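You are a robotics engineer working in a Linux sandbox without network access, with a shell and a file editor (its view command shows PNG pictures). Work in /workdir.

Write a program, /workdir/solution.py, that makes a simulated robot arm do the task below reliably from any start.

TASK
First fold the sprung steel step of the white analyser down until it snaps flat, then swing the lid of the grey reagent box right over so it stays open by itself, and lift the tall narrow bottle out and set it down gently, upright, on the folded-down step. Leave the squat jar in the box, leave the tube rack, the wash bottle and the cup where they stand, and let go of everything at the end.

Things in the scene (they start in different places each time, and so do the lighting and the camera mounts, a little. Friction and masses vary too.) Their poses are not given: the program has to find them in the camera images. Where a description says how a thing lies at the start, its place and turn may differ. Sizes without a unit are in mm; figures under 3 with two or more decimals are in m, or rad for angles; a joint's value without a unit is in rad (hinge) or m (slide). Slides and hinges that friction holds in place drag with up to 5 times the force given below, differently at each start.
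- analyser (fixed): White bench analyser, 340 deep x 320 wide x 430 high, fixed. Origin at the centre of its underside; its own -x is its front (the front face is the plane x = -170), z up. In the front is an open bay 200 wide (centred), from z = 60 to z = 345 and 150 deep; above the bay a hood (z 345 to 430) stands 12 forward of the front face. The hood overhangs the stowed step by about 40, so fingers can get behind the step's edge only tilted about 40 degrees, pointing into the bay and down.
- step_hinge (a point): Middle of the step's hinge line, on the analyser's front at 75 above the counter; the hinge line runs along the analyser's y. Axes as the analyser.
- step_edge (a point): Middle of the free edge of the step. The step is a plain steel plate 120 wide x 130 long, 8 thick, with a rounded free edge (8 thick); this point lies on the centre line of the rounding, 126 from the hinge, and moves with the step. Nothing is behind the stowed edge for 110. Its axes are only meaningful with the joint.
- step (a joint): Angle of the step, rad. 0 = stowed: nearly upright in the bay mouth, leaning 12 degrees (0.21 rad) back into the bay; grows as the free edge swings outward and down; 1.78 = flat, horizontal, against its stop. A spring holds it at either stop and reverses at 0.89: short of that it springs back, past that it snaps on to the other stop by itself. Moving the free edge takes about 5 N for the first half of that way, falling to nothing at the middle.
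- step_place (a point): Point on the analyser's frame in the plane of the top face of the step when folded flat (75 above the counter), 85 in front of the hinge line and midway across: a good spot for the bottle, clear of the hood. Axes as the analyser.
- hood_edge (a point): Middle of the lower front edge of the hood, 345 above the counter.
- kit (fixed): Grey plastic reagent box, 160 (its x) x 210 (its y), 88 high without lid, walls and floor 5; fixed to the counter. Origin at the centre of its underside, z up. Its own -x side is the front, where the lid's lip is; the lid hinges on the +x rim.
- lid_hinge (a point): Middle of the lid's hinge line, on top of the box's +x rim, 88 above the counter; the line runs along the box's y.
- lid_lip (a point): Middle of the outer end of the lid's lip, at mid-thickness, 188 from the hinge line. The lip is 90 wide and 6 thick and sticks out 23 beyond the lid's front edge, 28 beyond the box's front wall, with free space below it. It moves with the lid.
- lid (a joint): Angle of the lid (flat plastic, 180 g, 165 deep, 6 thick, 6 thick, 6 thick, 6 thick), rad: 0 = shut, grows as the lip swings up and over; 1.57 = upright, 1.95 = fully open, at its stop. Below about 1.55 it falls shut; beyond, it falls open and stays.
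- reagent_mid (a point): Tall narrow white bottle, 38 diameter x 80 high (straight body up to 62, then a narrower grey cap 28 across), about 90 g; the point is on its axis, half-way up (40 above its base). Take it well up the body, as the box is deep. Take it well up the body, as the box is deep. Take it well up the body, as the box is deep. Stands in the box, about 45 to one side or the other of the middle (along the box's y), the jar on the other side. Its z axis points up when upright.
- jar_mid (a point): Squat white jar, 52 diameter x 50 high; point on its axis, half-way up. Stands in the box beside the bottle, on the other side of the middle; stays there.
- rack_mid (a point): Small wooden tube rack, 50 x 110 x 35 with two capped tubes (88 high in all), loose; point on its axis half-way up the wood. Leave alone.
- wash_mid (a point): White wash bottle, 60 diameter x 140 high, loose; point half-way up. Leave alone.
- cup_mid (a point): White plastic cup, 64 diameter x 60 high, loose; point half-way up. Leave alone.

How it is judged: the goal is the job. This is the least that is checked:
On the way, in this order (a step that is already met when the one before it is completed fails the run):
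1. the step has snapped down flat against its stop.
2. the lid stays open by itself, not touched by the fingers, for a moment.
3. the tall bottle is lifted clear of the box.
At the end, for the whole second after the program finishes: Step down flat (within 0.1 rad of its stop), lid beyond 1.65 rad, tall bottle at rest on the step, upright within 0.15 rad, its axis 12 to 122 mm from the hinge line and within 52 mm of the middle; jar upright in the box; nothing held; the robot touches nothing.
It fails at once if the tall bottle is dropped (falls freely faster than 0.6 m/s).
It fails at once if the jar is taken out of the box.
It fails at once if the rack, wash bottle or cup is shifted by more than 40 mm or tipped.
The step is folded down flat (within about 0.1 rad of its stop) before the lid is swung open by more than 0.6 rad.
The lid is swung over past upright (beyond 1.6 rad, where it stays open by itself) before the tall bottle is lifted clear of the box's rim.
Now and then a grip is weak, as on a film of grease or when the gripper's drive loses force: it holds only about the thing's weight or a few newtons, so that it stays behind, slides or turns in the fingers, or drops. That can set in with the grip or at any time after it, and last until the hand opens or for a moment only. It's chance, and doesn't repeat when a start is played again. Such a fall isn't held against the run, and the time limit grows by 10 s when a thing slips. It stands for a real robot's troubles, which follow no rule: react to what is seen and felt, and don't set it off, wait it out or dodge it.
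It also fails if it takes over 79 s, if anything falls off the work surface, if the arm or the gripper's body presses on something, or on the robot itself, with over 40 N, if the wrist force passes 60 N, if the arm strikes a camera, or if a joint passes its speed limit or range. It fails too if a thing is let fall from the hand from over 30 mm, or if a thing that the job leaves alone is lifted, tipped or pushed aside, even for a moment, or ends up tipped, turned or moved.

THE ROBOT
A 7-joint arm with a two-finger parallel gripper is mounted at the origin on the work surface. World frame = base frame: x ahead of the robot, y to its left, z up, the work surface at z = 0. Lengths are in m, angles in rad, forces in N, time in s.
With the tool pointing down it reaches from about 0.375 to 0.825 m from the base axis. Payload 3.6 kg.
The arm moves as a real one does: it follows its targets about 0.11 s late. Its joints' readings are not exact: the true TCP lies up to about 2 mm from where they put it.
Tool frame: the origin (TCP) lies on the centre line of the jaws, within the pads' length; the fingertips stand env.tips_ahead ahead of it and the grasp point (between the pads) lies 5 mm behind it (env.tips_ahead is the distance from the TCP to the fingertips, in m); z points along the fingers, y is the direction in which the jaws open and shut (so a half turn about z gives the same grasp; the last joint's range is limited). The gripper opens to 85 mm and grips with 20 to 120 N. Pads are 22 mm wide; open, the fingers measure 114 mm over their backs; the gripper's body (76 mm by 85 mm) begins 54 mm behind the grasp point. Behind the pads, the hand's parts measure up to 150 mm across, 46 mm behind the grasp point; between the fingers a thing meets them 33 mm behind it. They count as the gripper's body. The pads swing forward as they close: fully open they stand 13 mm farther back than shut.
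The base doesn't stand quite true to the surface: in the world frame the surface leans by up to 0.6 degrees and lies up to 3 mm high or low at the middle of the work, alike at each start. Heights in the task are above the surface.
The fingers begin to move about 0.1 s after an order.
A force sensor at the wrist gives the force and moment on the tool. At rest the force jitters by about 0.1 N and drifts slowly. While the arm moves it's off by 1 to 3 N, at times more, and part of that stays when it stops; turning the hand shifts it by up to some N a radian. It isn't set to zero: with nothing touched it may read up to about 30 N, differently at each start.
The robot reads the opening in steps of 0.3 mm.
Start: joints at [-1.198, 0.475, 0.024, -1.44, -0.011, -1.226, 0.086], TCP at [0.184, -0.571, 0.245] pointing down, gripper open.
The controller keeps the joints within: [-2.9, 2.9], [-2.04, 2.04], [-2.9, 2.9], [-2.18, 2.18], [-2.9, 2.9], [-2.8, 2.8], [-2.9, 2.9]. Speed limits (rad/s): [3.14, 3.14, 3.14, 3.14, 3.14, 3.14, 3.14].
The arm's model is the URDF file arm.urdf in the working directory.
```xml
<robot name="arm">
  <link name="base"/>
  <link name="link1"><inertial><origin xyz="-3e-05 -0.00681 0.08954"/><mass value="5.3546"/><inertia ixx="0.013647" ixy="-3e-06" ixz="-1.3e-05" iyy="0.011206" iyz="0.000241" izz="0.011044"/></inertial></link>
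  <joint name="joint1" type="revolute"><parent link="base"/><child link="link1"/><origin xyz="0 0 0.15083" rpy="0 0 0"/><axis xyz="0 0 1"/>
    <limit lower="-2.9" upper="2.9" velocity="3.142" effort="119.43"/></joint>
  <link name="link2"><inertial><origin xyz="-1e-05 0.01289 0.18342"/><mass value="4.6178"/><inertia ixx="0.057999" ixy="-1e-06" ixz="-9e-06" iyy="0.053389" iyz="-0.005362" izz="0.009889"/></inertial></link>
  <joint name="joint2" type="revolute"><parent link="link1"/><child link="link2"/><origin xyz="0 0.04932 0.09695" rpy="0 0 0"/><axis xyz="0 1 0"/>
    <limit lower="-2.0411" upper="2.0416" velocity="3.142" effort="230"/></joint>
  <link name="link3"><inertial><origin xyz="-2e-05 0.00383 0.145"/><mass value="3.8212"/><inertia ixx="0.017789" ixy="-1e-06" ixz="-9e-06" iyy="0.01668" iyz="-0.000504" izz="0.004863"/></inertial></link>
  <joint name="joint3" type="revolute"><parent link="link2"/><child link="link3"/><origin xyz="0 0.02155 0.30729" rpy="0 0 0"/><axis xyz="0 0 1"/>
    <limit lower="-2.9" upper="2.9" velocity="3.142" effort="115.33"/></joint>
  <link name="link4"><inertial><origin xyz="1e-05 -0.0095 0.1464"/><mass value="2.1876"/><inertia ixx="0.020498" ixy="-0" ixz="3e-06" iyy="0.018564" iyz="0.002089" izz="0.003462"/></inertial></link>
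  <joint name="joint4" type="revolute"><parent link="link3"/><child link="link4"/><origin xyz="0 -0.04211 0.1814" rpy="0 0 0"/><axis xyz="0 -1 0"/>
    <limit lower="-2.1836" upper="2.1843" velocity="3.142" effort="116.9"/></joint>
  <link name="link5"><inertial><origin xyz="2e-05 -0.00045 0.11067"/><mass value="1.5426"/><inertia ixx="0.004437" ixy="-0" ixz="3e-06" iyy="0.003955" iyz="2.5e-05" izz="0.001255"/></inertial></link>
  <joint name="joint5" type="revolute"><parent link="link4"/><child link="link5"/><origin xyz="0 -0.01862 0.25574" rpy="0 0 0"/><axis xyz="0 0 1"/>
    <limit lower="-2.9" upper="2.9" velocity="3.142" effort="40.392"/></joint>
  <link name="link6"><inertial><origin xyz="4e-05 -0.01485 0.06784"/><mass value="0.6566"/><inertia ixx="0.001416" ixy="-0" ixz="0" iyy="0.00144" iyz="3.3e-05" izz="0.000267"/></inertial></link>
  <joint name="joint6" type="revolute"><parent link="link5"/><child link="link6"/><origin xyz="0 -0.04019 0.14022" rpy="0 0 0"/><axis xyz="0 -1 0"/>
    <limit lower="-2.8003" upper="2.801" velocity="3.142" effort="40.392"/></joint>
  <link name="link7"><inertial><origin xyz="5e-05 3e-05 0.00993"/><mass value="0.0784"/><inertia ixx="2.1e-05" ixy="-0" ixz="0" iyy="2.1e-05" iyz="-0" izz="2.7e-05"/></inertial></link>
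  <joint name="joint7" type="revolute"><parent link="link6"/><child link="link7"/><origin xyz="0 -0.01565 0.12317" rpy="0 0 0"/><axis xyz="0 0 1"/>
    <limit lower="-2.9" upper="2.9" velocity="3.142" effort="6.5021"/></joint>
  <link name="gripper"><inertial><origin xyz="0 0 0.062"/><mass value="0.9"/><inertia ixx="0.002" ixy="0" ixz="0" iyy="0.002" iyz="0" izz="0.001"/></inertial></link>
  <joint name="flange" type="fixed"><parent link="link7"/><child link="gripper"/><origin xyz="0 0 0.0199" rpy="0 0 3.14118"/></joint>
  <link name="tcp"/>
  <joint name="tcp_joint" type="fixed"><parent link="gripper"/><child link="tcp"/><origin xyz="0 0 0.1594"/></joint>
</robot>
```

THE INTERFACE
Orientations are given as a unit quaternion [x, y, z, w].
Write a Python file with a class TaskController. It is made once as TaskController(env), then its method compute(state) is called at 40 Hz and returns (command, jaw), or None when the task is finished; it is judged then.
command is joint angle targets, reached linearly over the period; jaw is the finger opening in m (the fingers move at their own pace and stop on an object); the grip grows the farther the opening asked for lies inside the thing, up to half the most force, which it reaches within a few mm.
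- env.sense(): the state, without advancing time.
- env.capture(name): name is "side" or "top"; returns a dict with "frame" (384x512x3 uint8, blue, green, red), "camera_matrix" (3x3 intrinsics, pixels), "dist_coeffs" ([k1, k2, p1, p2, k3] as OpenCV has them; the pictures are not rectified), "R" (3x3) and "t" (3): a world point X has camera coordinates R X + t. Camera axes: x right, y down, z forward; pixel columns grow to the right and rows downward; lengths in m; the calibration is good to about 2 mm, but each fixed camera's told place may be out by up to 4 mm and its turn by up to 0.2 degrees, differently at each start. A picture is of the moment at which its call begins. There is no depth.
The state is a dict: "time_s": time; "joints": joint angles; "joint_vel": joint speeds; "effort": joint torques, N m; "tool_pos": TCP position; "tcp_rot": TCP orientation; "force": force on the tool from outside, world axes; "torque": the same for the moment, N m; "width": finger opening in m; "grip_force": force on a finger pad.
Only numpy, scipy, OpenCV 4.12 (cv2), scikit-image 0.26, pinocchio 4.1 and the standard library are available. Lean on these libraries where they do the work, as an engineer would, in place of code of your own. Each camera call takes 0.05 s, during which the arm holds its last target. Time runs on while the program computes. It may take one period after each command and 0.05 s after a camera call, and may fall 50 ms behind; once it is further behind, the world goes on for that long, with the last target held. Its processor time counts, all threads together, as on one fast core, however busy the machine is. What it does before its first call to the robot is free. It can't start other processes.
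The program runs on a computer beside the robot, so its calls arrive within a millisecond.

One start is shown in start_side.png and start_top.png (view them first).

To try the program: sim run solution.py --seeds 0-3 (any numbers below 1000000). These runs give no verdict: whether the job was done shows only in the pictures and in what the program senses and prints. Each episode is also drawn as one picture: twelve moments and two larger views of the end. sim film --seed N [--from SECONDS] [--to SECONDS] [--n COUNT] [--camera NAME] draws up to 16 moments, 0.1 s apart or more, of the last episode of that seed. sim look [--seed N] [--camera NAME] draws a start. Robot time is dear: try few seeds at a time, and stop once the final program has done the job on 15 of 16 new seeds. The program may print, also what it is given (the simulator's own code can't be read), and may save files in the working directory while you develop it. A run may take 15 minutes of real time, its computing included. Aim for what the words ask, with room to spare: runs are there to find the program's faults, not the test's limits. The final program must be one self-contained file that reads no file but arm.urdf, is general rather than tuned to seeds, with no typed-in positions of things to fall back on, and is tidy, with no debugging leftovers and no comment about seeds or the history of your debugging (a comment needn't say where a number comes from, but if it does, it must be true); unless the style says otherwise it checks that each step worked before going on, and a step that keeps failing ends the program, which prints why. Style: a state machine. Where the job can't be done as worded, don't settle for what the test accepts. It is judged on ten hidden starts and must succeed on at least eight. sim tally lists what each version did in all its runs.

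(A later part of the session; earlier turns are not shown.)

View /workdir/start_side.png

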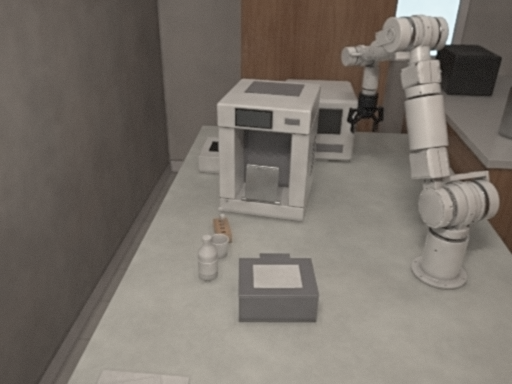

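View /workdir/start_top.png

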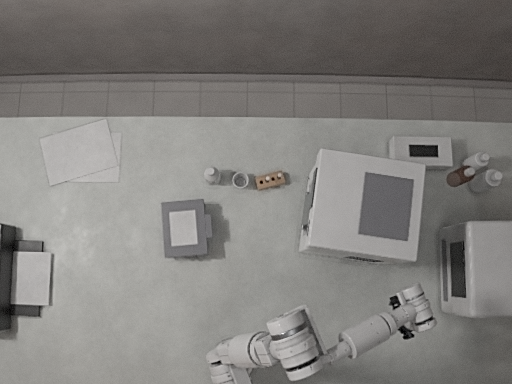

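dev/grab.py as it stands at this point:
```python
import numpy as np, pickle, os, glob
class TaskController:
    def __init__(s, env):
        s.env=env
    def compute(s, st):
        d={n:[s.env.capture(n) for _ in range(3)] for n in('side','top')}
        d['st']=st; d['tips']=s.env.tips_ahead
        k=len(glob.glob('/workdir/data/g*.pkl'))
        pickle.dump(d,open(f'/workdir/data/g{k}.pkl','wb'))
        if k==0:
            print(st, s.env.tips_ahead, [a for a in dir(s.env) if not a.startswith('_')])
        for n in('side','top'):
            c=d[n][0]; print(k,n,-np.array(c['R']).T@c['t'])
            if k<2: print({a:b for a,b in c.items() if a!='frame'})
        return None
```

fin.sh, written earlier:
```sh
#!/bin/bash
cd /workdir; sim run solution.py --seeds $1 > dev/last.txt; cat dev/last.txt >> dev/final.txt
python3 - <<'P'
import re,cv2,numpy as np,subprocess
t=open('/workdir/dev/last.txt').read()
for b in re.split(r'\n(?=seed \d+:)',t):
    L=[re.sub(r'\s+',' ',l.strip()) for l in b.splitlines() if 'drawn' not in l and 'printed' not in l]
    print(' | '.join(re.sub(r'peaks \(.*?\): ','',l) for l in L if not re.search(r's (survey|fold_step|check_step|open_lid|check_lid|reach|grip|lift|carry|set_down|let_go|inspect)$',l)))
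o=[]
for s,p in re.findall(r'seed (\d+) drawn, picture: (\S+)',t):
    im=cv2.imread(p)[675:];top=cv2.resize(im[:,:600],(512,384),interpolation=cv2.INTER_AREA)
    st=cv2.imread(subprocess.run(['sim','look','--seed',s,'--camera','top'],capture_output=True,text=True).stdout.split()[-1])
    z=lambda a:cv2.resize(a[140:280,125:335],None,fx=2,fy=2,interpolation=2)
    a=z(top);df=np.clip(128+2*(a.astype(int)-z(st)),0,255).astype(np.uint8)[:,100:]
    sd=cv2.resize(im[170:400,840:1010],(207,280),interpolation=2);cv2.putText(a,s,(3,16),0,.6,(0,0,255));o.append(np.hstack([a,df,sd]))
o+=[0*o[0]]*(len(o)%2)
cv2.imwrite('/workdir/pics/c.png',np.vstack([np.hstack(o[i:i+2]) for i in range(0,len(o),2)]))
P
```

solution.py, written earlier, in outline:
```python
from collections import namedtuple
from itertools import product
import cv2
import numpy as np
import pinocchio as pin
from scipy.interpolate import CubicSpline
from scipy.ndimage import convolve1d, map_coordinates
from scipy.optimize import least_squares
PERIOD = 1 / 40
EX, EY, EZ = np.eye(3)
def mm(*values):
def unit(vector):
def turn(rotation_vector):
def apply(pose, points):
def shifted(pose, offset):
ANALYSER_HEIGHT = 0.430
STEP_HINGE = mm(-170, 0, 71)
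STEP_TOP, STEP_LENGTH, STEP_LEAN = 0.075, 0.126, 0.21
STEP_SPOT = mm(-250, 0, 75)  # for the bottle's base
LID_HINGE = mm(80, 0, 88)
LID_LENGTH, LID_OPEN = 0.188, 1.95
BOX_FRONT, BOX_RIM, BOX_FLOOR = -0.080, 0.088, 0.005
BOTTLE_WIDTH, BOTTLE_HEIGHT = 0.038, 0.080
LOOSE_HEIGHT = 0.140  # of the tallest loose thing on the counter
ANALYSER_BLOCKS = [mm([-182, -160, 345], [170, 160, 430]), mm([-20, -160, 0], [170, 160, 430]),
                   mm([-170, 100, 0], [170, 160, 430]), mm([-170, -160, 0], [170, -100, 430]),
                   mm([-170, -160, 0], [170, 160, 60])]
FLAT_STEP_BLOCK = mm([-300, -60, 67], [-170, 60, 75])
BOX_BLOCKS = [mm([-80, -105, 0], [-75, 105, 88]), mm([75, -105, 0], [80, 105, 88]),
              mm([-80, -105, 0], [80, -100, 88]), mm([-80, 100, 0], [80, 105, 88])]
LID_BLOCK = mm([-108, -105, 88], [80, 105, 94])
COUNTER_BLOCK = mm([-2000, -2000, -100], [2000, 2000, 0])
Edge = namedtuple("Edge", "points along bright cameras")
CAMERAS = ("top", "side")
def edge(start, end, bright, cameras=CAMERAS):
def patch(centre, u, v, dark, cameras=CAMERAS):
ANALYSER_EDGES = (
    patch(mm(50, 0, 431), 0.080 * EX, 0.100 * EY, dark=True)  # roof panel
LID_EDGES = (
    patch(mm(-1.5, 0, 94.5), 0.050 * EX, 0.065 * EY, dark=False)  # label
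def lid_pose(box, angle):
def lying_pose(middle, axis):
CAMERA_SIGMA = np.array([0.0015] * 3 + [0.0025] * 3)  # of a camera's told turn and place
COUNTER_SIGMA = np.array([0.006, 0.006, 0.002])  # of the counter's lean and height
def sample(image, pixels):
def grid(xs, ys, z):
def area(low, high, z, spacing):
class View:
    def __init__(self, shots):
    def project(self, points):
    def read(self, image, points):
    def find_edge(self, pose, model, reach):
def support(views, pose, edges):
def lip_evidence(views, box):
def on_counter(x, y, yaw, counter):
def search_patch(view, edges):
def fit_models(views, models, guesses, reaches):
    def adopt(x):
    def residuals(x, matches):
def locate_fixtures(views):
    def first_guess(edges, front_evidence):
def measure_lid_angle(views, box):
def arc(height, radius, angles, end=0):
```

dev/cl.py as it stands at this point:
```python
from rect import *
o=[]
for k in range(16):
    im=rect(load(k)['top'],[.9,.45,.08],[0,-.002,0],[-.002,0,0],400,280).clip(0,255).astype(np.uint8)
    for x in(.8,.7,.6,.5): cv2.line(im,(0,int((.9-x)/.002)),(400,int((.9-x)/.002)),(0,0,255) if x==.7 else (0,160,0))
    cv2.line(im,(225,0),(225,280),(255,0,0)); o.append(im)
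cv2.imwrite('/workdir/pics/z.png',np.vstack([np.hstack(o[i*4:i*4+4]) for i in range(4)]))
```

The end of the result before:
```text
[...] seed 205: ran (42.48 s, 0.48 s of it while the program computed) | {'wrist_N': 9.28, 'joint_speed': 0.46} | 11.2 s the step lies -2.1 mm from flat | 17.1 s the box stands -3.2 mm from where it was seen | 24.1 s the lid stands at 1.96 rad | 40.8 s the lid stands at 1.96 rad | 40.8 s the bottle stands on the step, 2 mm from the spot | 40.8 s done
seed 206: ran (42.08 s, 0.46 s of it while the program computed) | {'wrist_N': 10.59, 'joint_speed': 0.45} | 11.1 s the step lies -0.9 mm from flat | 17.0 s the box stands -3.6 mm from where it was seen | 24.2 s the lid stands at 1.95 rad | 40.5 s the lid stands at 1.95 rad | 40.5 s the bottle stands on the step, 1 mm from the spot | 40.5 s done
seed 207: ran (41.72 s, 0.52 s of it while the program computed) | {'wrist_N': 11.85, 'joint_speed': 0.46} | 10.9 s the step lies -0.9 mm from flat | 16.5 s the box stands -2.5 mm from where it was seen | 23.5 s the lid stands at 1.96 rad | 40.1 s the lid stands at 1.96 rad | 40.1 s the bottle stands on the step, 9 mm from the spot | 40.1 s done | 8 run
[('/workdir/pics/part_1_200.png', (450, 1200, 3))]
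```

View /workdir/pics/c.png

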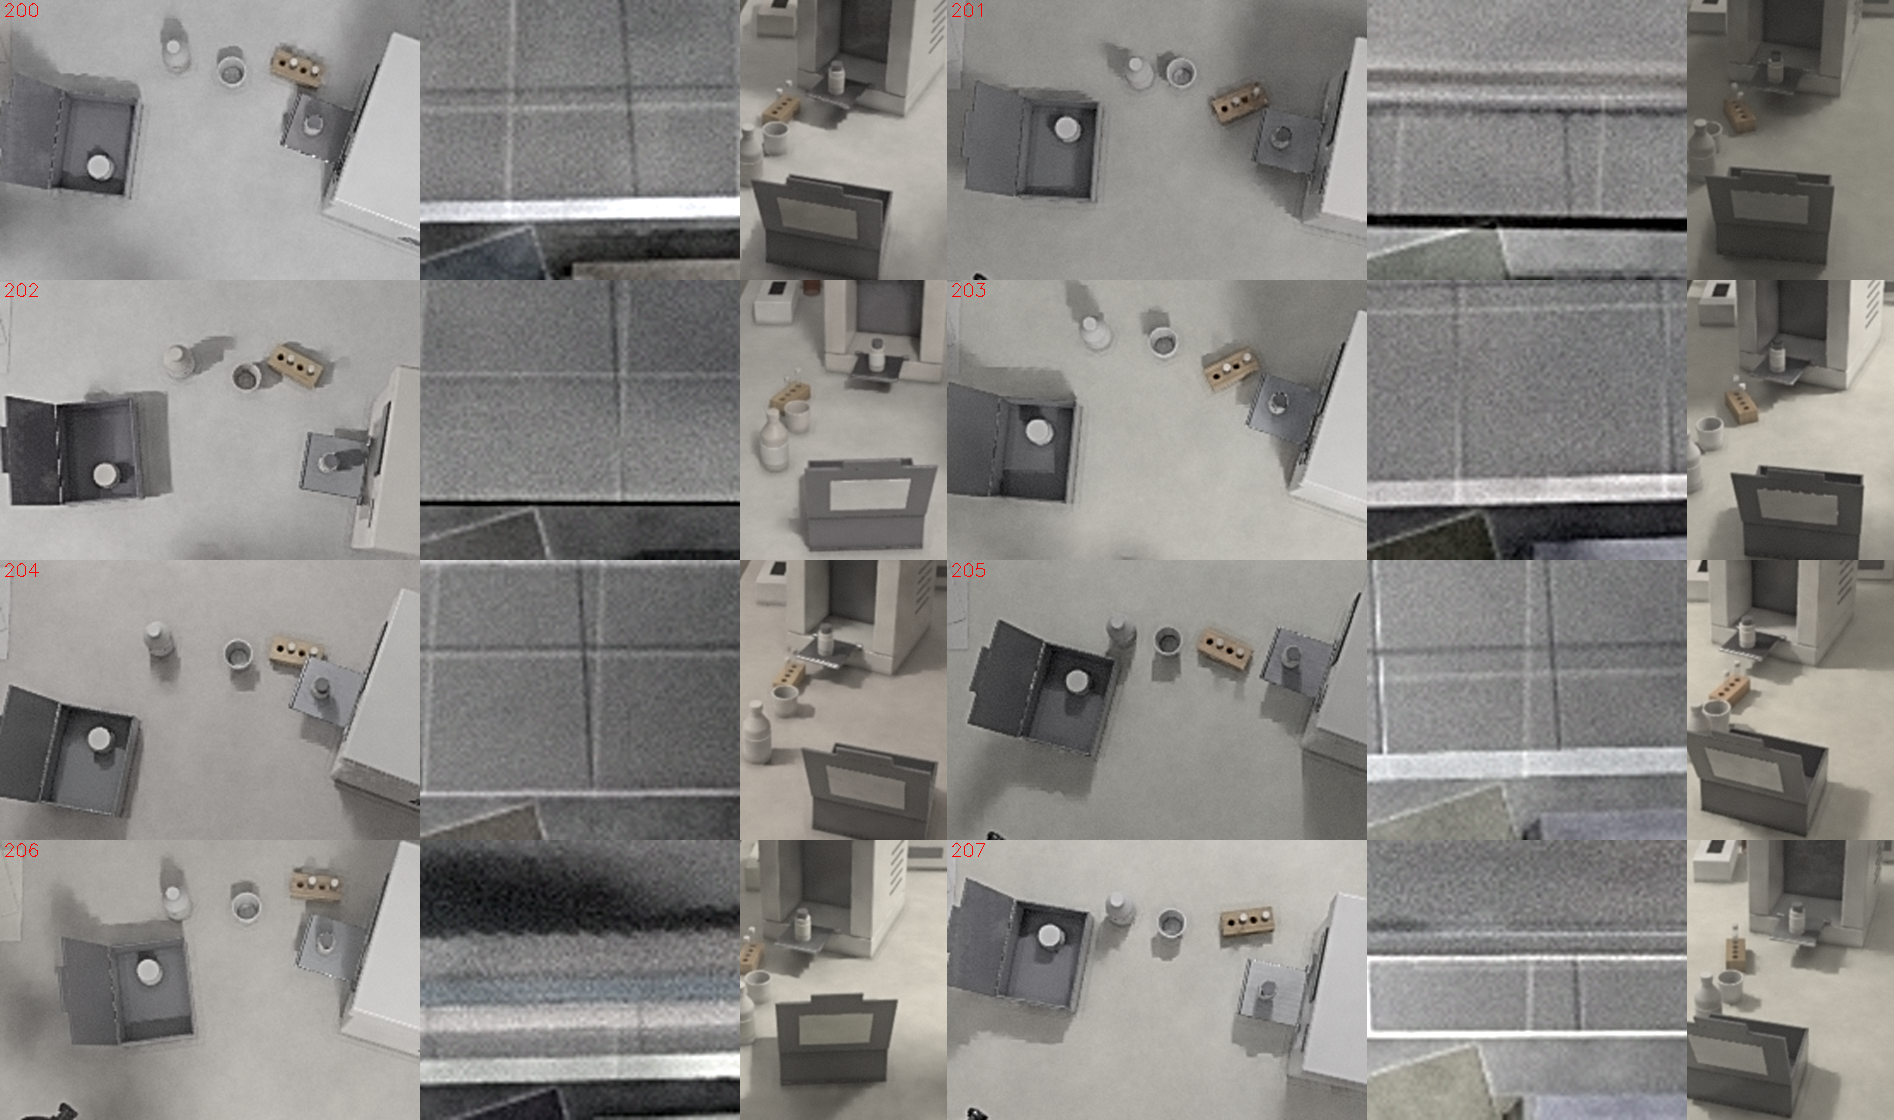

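```bash
cd /workdir; sed -i 's/z(two\[:225,w:2\*w\],1).astype(int)-z(two\[:225,:w\],1)/z(two[:,600:],2).astype(int)-z(two[:,:600],2)/' dev/fin.sh; dev/fin.sh 208-215; python3 - <<'E'
import cv2,glob,numpy as np
o=[]
for s in range(200,216):
    two=cv2.imread(sorted(glob.glob(f'/workdir/pics/part_*_{s}.png'))[-1]);z=lambda a:cv2.resize(a[165:285,170:390],None,fx=2,fy=2,interpolation=2)
    d=np.clip(128+2*(z(two[:,600:]).astype(int)-z(two[:,:600])),0,255).astype(np.uint8);cv2.putText(d,str(s),(3,16),0,.6,(0,0,255));o.append(d)
cv2.imwrite('/workdir/pics/z.png',np.vstack([np.hstack(o[i:i+4]) for i in range(0,16,4)]))
E
```

View /workdir/pics/c.png

View /workdir/pics/z.png

```text
seed 208: ran (2.93 s, 0.26 s of it while the program computed) | {'wrist_N': 1.67, 'joint_speed': 0.38} | 1.6 s giving up: a tube stands where the step must go, and its rack is not to be moved
seed 209: ran (43.76 s, 0.63 s of it while the program computed) | {'wrist_N': 10.51, 'joint_speed': 0.45} | 11.2 s the step lies -2.5 mm from flat | 17.9 s the box stands +1.7 mm from where it was seen | 25.1 s the lid stands at 1.95 rad | 42.1 s the lid stands at 1.95 rad | 42.1 s the bottle stands on the step, 2 mm from the spot | 42.1 s done
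seed 210: ran (56.8 s, 1.57 s of it while the program computed) | {'wrist_N': 11.11, 'joint_speed': 0.45} | 11.0 s the step lies -1.2 mm from flat | 17.6 s the box stands -1.5 mm from where it was seen | 24.4 s the lid stands at 1.96 rad | 30.2 s put_back | 37.1 s the lid stands at 1.96 rad | 37.1 s the bottle stands at [0.48 0.245 0.048] | 55.2 s the lid stands at 1.96 rad | 55.2 s the bottle stands on the step, 5 mm from the spot | 55.2 s done
seed 211: ran (41.58 s, 0.57 s of it while the program computed) | {'wrist_N': 14.06, 'joint_speed': 0.46} | 11.0 s the step lies -0.6 mm from flat | 16.5 s the box stands -2.9 mm from where it was seen | 23.5 s the lid stands at 1.95 rad | 39.9 s the lid stands at 1.95 rad | 39.9 s the bottle stands on the step, 3 mm from the spot | 39.9 s done
seed 212: ran (41.98 s, 0.55 s of it while the program computed) | {'wrist_N': 12.67, 'joint_speed': 0.45} | 10.9 s the step lies +1.2 mm from flat | 16.9 s the box stands -4.4 mm from where it was seen | 23.7 s the lid stands at 1.94 rad | 40.3 s the lid stands at 1.94 rad | 40.3 s the bottle stands on the step, 3 mm from the spot | 40.3 s done
seed 213: ran (42.28 s, 0.48 s of it while the program computed) | {'wrist_N': 10.17, 'joint_speed': 0.47} | 11.2 s the step lies -3.4 mm from flat | 17.1 s the box stands -3.3 mm from where it was seen | 24.0 s the lid stands at 1.96 rad | 40.6 s the lid stands at 1.96 rad | 40.6 s the bottle stands on the step, 1 mm from the spot | 40.6 s done
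seed 214: ran (43.09 s, 0.52 s of it while the program computed) | {'wrist_N': 12.41, 'joint_speed': 0.45} | 11.0 s the step lies -1.3 mm from flat | 17.8 s the box stands +4.9 mm from where it was seen | 24.6 s the lid stands at 1.96 rad | 41.5 s the lid stands at 1.96 rad | 41.5 s the bottle stands on the step, 1 mm from the spot | 41.5 s done
seed 215: ran (41.89 s, 0.49 s of it while the program computed) | {'wrist_N': 13.99, 'joint_speed': 0.45} | 10.9 s the step lies +0.2 mm from flat | 16.7 s the box stands -7.3 mm from where it was seen | 23.9 s the lid stands at 1.95 rad | 40.2 s the lid stands at 1.95 rad | 40.2 s the bottle stands on the step, 1 mm from the spot | 40.2 s done | 8 run
```

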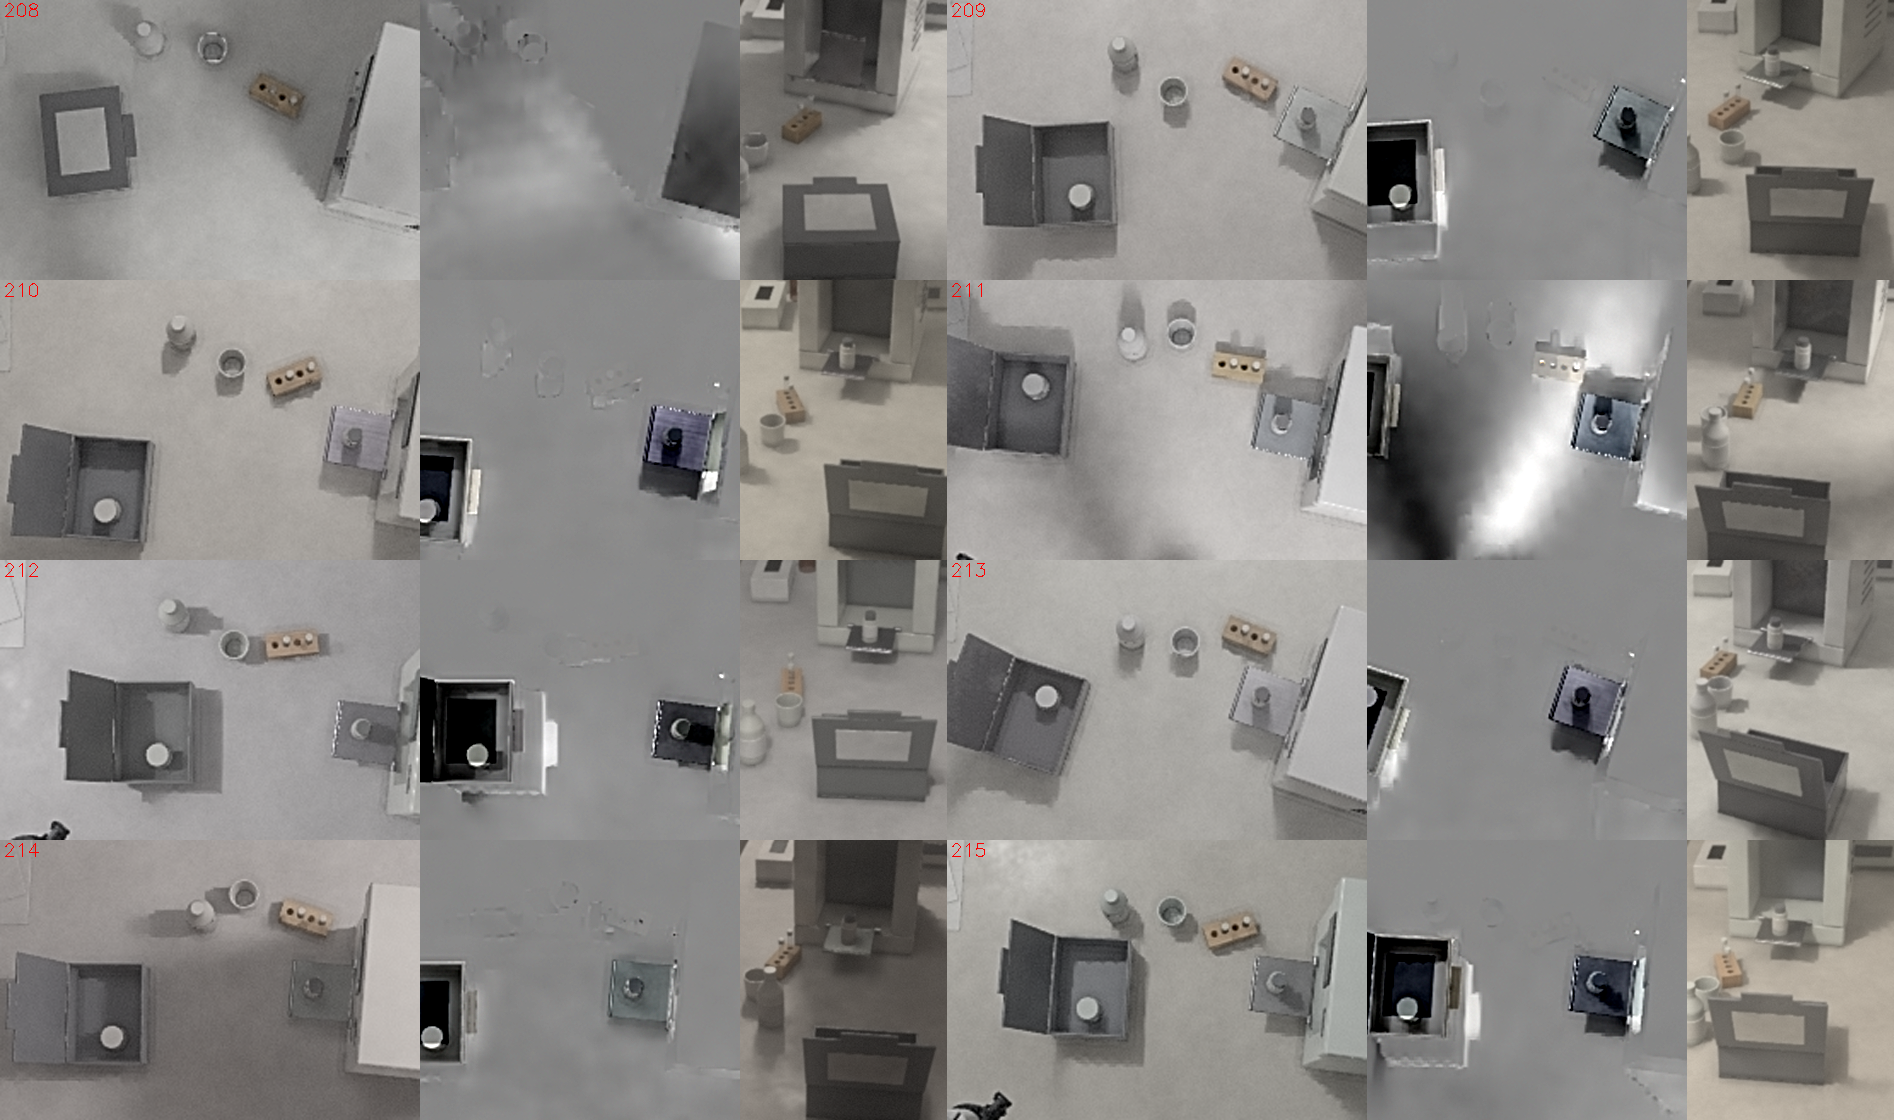

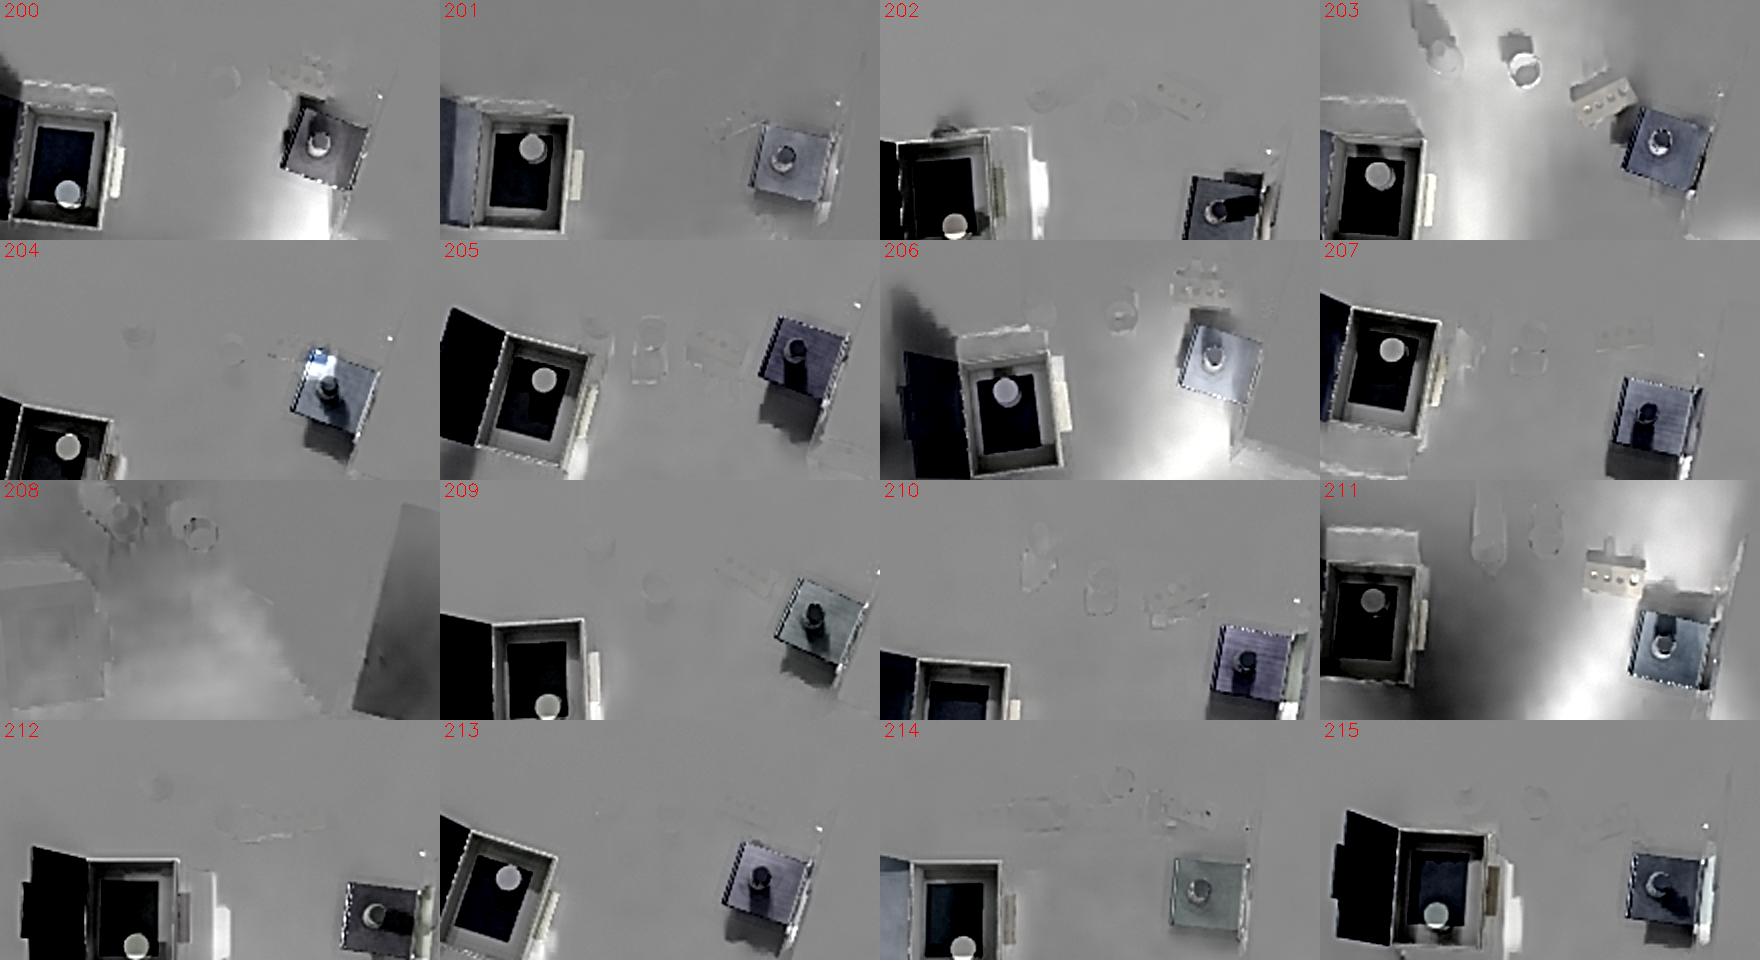

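```bash
cd /workdir; sim run dev/grab.py --seeds 208 >/dev/null; python3 - <<'E'
import pickle,cv2,numpy as np,ast
from solution import *
x=pickle.load(open('data/g16.pkl','rb'));F={c:View(x[c]) for c in CAMERAS};A,B,C=locate_fixtures(F)
print(apply(A.inverse()*find_rack(F,counter_spots(A,B,C)),mm([-40,0,88],[40,0,88]))*1e3)
G=apply(A,grid(np.arange(-420,-150,.5)/1e3,np.arange(130,-90,-.5)/1e3,.088))
a=(np.stack([F['top'].read(F['top'].colour[...,i],G) for i in range(3)],-1)*1.4).clip(0,255).astype(np.uint8).copy()
cv2.rectangle(a,(240,140),(500,380),(0,0,255));cv2.imwrite('pics/z.png',a)
src=open('solution.py').read();t=ast.parse(src)
import re
names={n.name for n in ast.walk(t) if isinstance(n,(ast.FunctionDef,ast.ClassDef))}|{n.id for n in ast.walk(t) if isinstance(n,ast.Name) and isinstance(n.ctx,ast.Store)}
print('unused:',[n for n in names if len(re.findall(rf'\b{n}\b',src))<2],len(src.splitlines()))
E
grep -n -i -e seed -e debug -e 'open(' -e 'print(' solution.py; sim tally | tail -8
```

View /workdir/pics/z.png

```text
[[-285.47707155   34.24195057   87.18842525]
 [-363.20415092   53.16658243   86.5888902 ]]
unused: ['compute', 'TaskController'] 1017
642:        print(f"{self.state['time_s']:5.1f} s  {text}")
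749:    def lid_is_open(self, views):
871:        if not self.lid_is_open(views):
999:        if not self.lid_is_open(views):
version 5, dev/run.py: 8 runs, on seeds 20-27; peak wrist force 14 N, highest fall 0 mm, largest shift of a thing to be left alone 0 mm
version 6, dev/run.py: 8 runs, on seeds 30-37; peak wrist force 12 N, highest fall 107 mm, largest shift of a thing to be left alone 0 mm
version 7, dev/run.py: 8 runs, on seeds 38-45; peak wrist force 16 N, highest fall 111 mm, largest shift of a thing to be left alone 0 mm
version 8, dev/run.py: 2 runs, on seeds 12-13; peak wrist force 12 N, highest fall 0 mm, largest shift of a thing to be left alone 0 mm
version 9, solution.py: 8 runs, on seeds 100-107; peak wrist force 17 N, highest fall 1 mm, largest shift of a thing to be left alone 0 mm
version 10, dev/run.py: 2 runs, on seeds 103-104; peak wrist force 17 N, highest fall 0 mm, largest shift of a thing to be left alone 0 mm
version 11, dev/run.py: 4 runs, on seeds 12-13,102-103; peak wrist force 18 N, highest fall 0 mm, largest shift of a thing to be left alone 0 mm
version 12, solution.py as it stands: 16 runs, on seeds 200-215; peak wrist force 15 N, highest fall 0 mm, largest shift of a thing to be left alone 0 mm
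```

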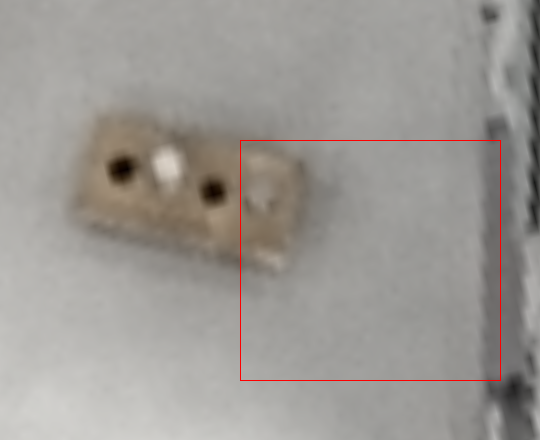

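```bash
cd /workdir; sim tally; rm -rf __pycache__
```

```text
version 1, dev/grab.py: 17 runs, on seeds 0-15,208; peak wrist force 0 N, highest fall 0 mm, largest shift of a thing to be left alone 0 mm
version 2, dev/run.py: 2 runs, on seeds 0-1; peak wrist force 19 N, highest fall 0 mm, largest shift of a thing to be left alone 0 mm
version 3, dev/run.py: 4 runs, on seeds 0-3; peak wrist force 14 N, highest fall 0 mm, largest shift of a thing to be left alone 0 mm
version 4, dev/run.py: 8 runs, on seeds 4-11; peak wrist force 14 N, highest fall 103 mm, largest shift of a thing to be left alone 6 mm
version 5, dev/run.py: 8 runs, on seeds 20-27; peak wrist force 14 N, highest fall 0 mm, largest shift of a thing to be left alone 0 mm
version 6, dev/run.py: 8 runs, on seeds 30-37; peak wrist force 12 N, highest fall 107 mm, largest shift of a thing to be left alone 0 mm
version 7, dev/run.py: 8 runs, on seeds 38-45; peak wrist force 16 N, highest fall 111 mm, largest shift of a thing to be left alone 0 mm
version 8, dev/run.py: 2 runs, on seeds 12-13; peak wrist force 12 N, highest fall 0 mm, largest shift of a thing to be left alone 0 mm
version 9, solution.py: 8 runs, on seeds 100-107; peak wrist force 17 N, highest fall 1 mm, largest shift of a thing to be left alone 0 mm
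version 10, dev/run.py: 2 runs, on seeds 103-104; peak wrist force 17 N, highest fall 0 mm, largest shift of a thing to be left alone 0 mm
version 11, dev/run.py: 4 runs, on seeds 12-13,102-103; peak wrist force 18 N, highest fall 0 mm, largest shift of a thing to be left alone 0 mm
version 12, solution.py as it stands: 16 runs, on seeds 200-215; peak wrist force 15 N, highest fall 0 mm, largest shift of a thing to be left alone 0 mm
```

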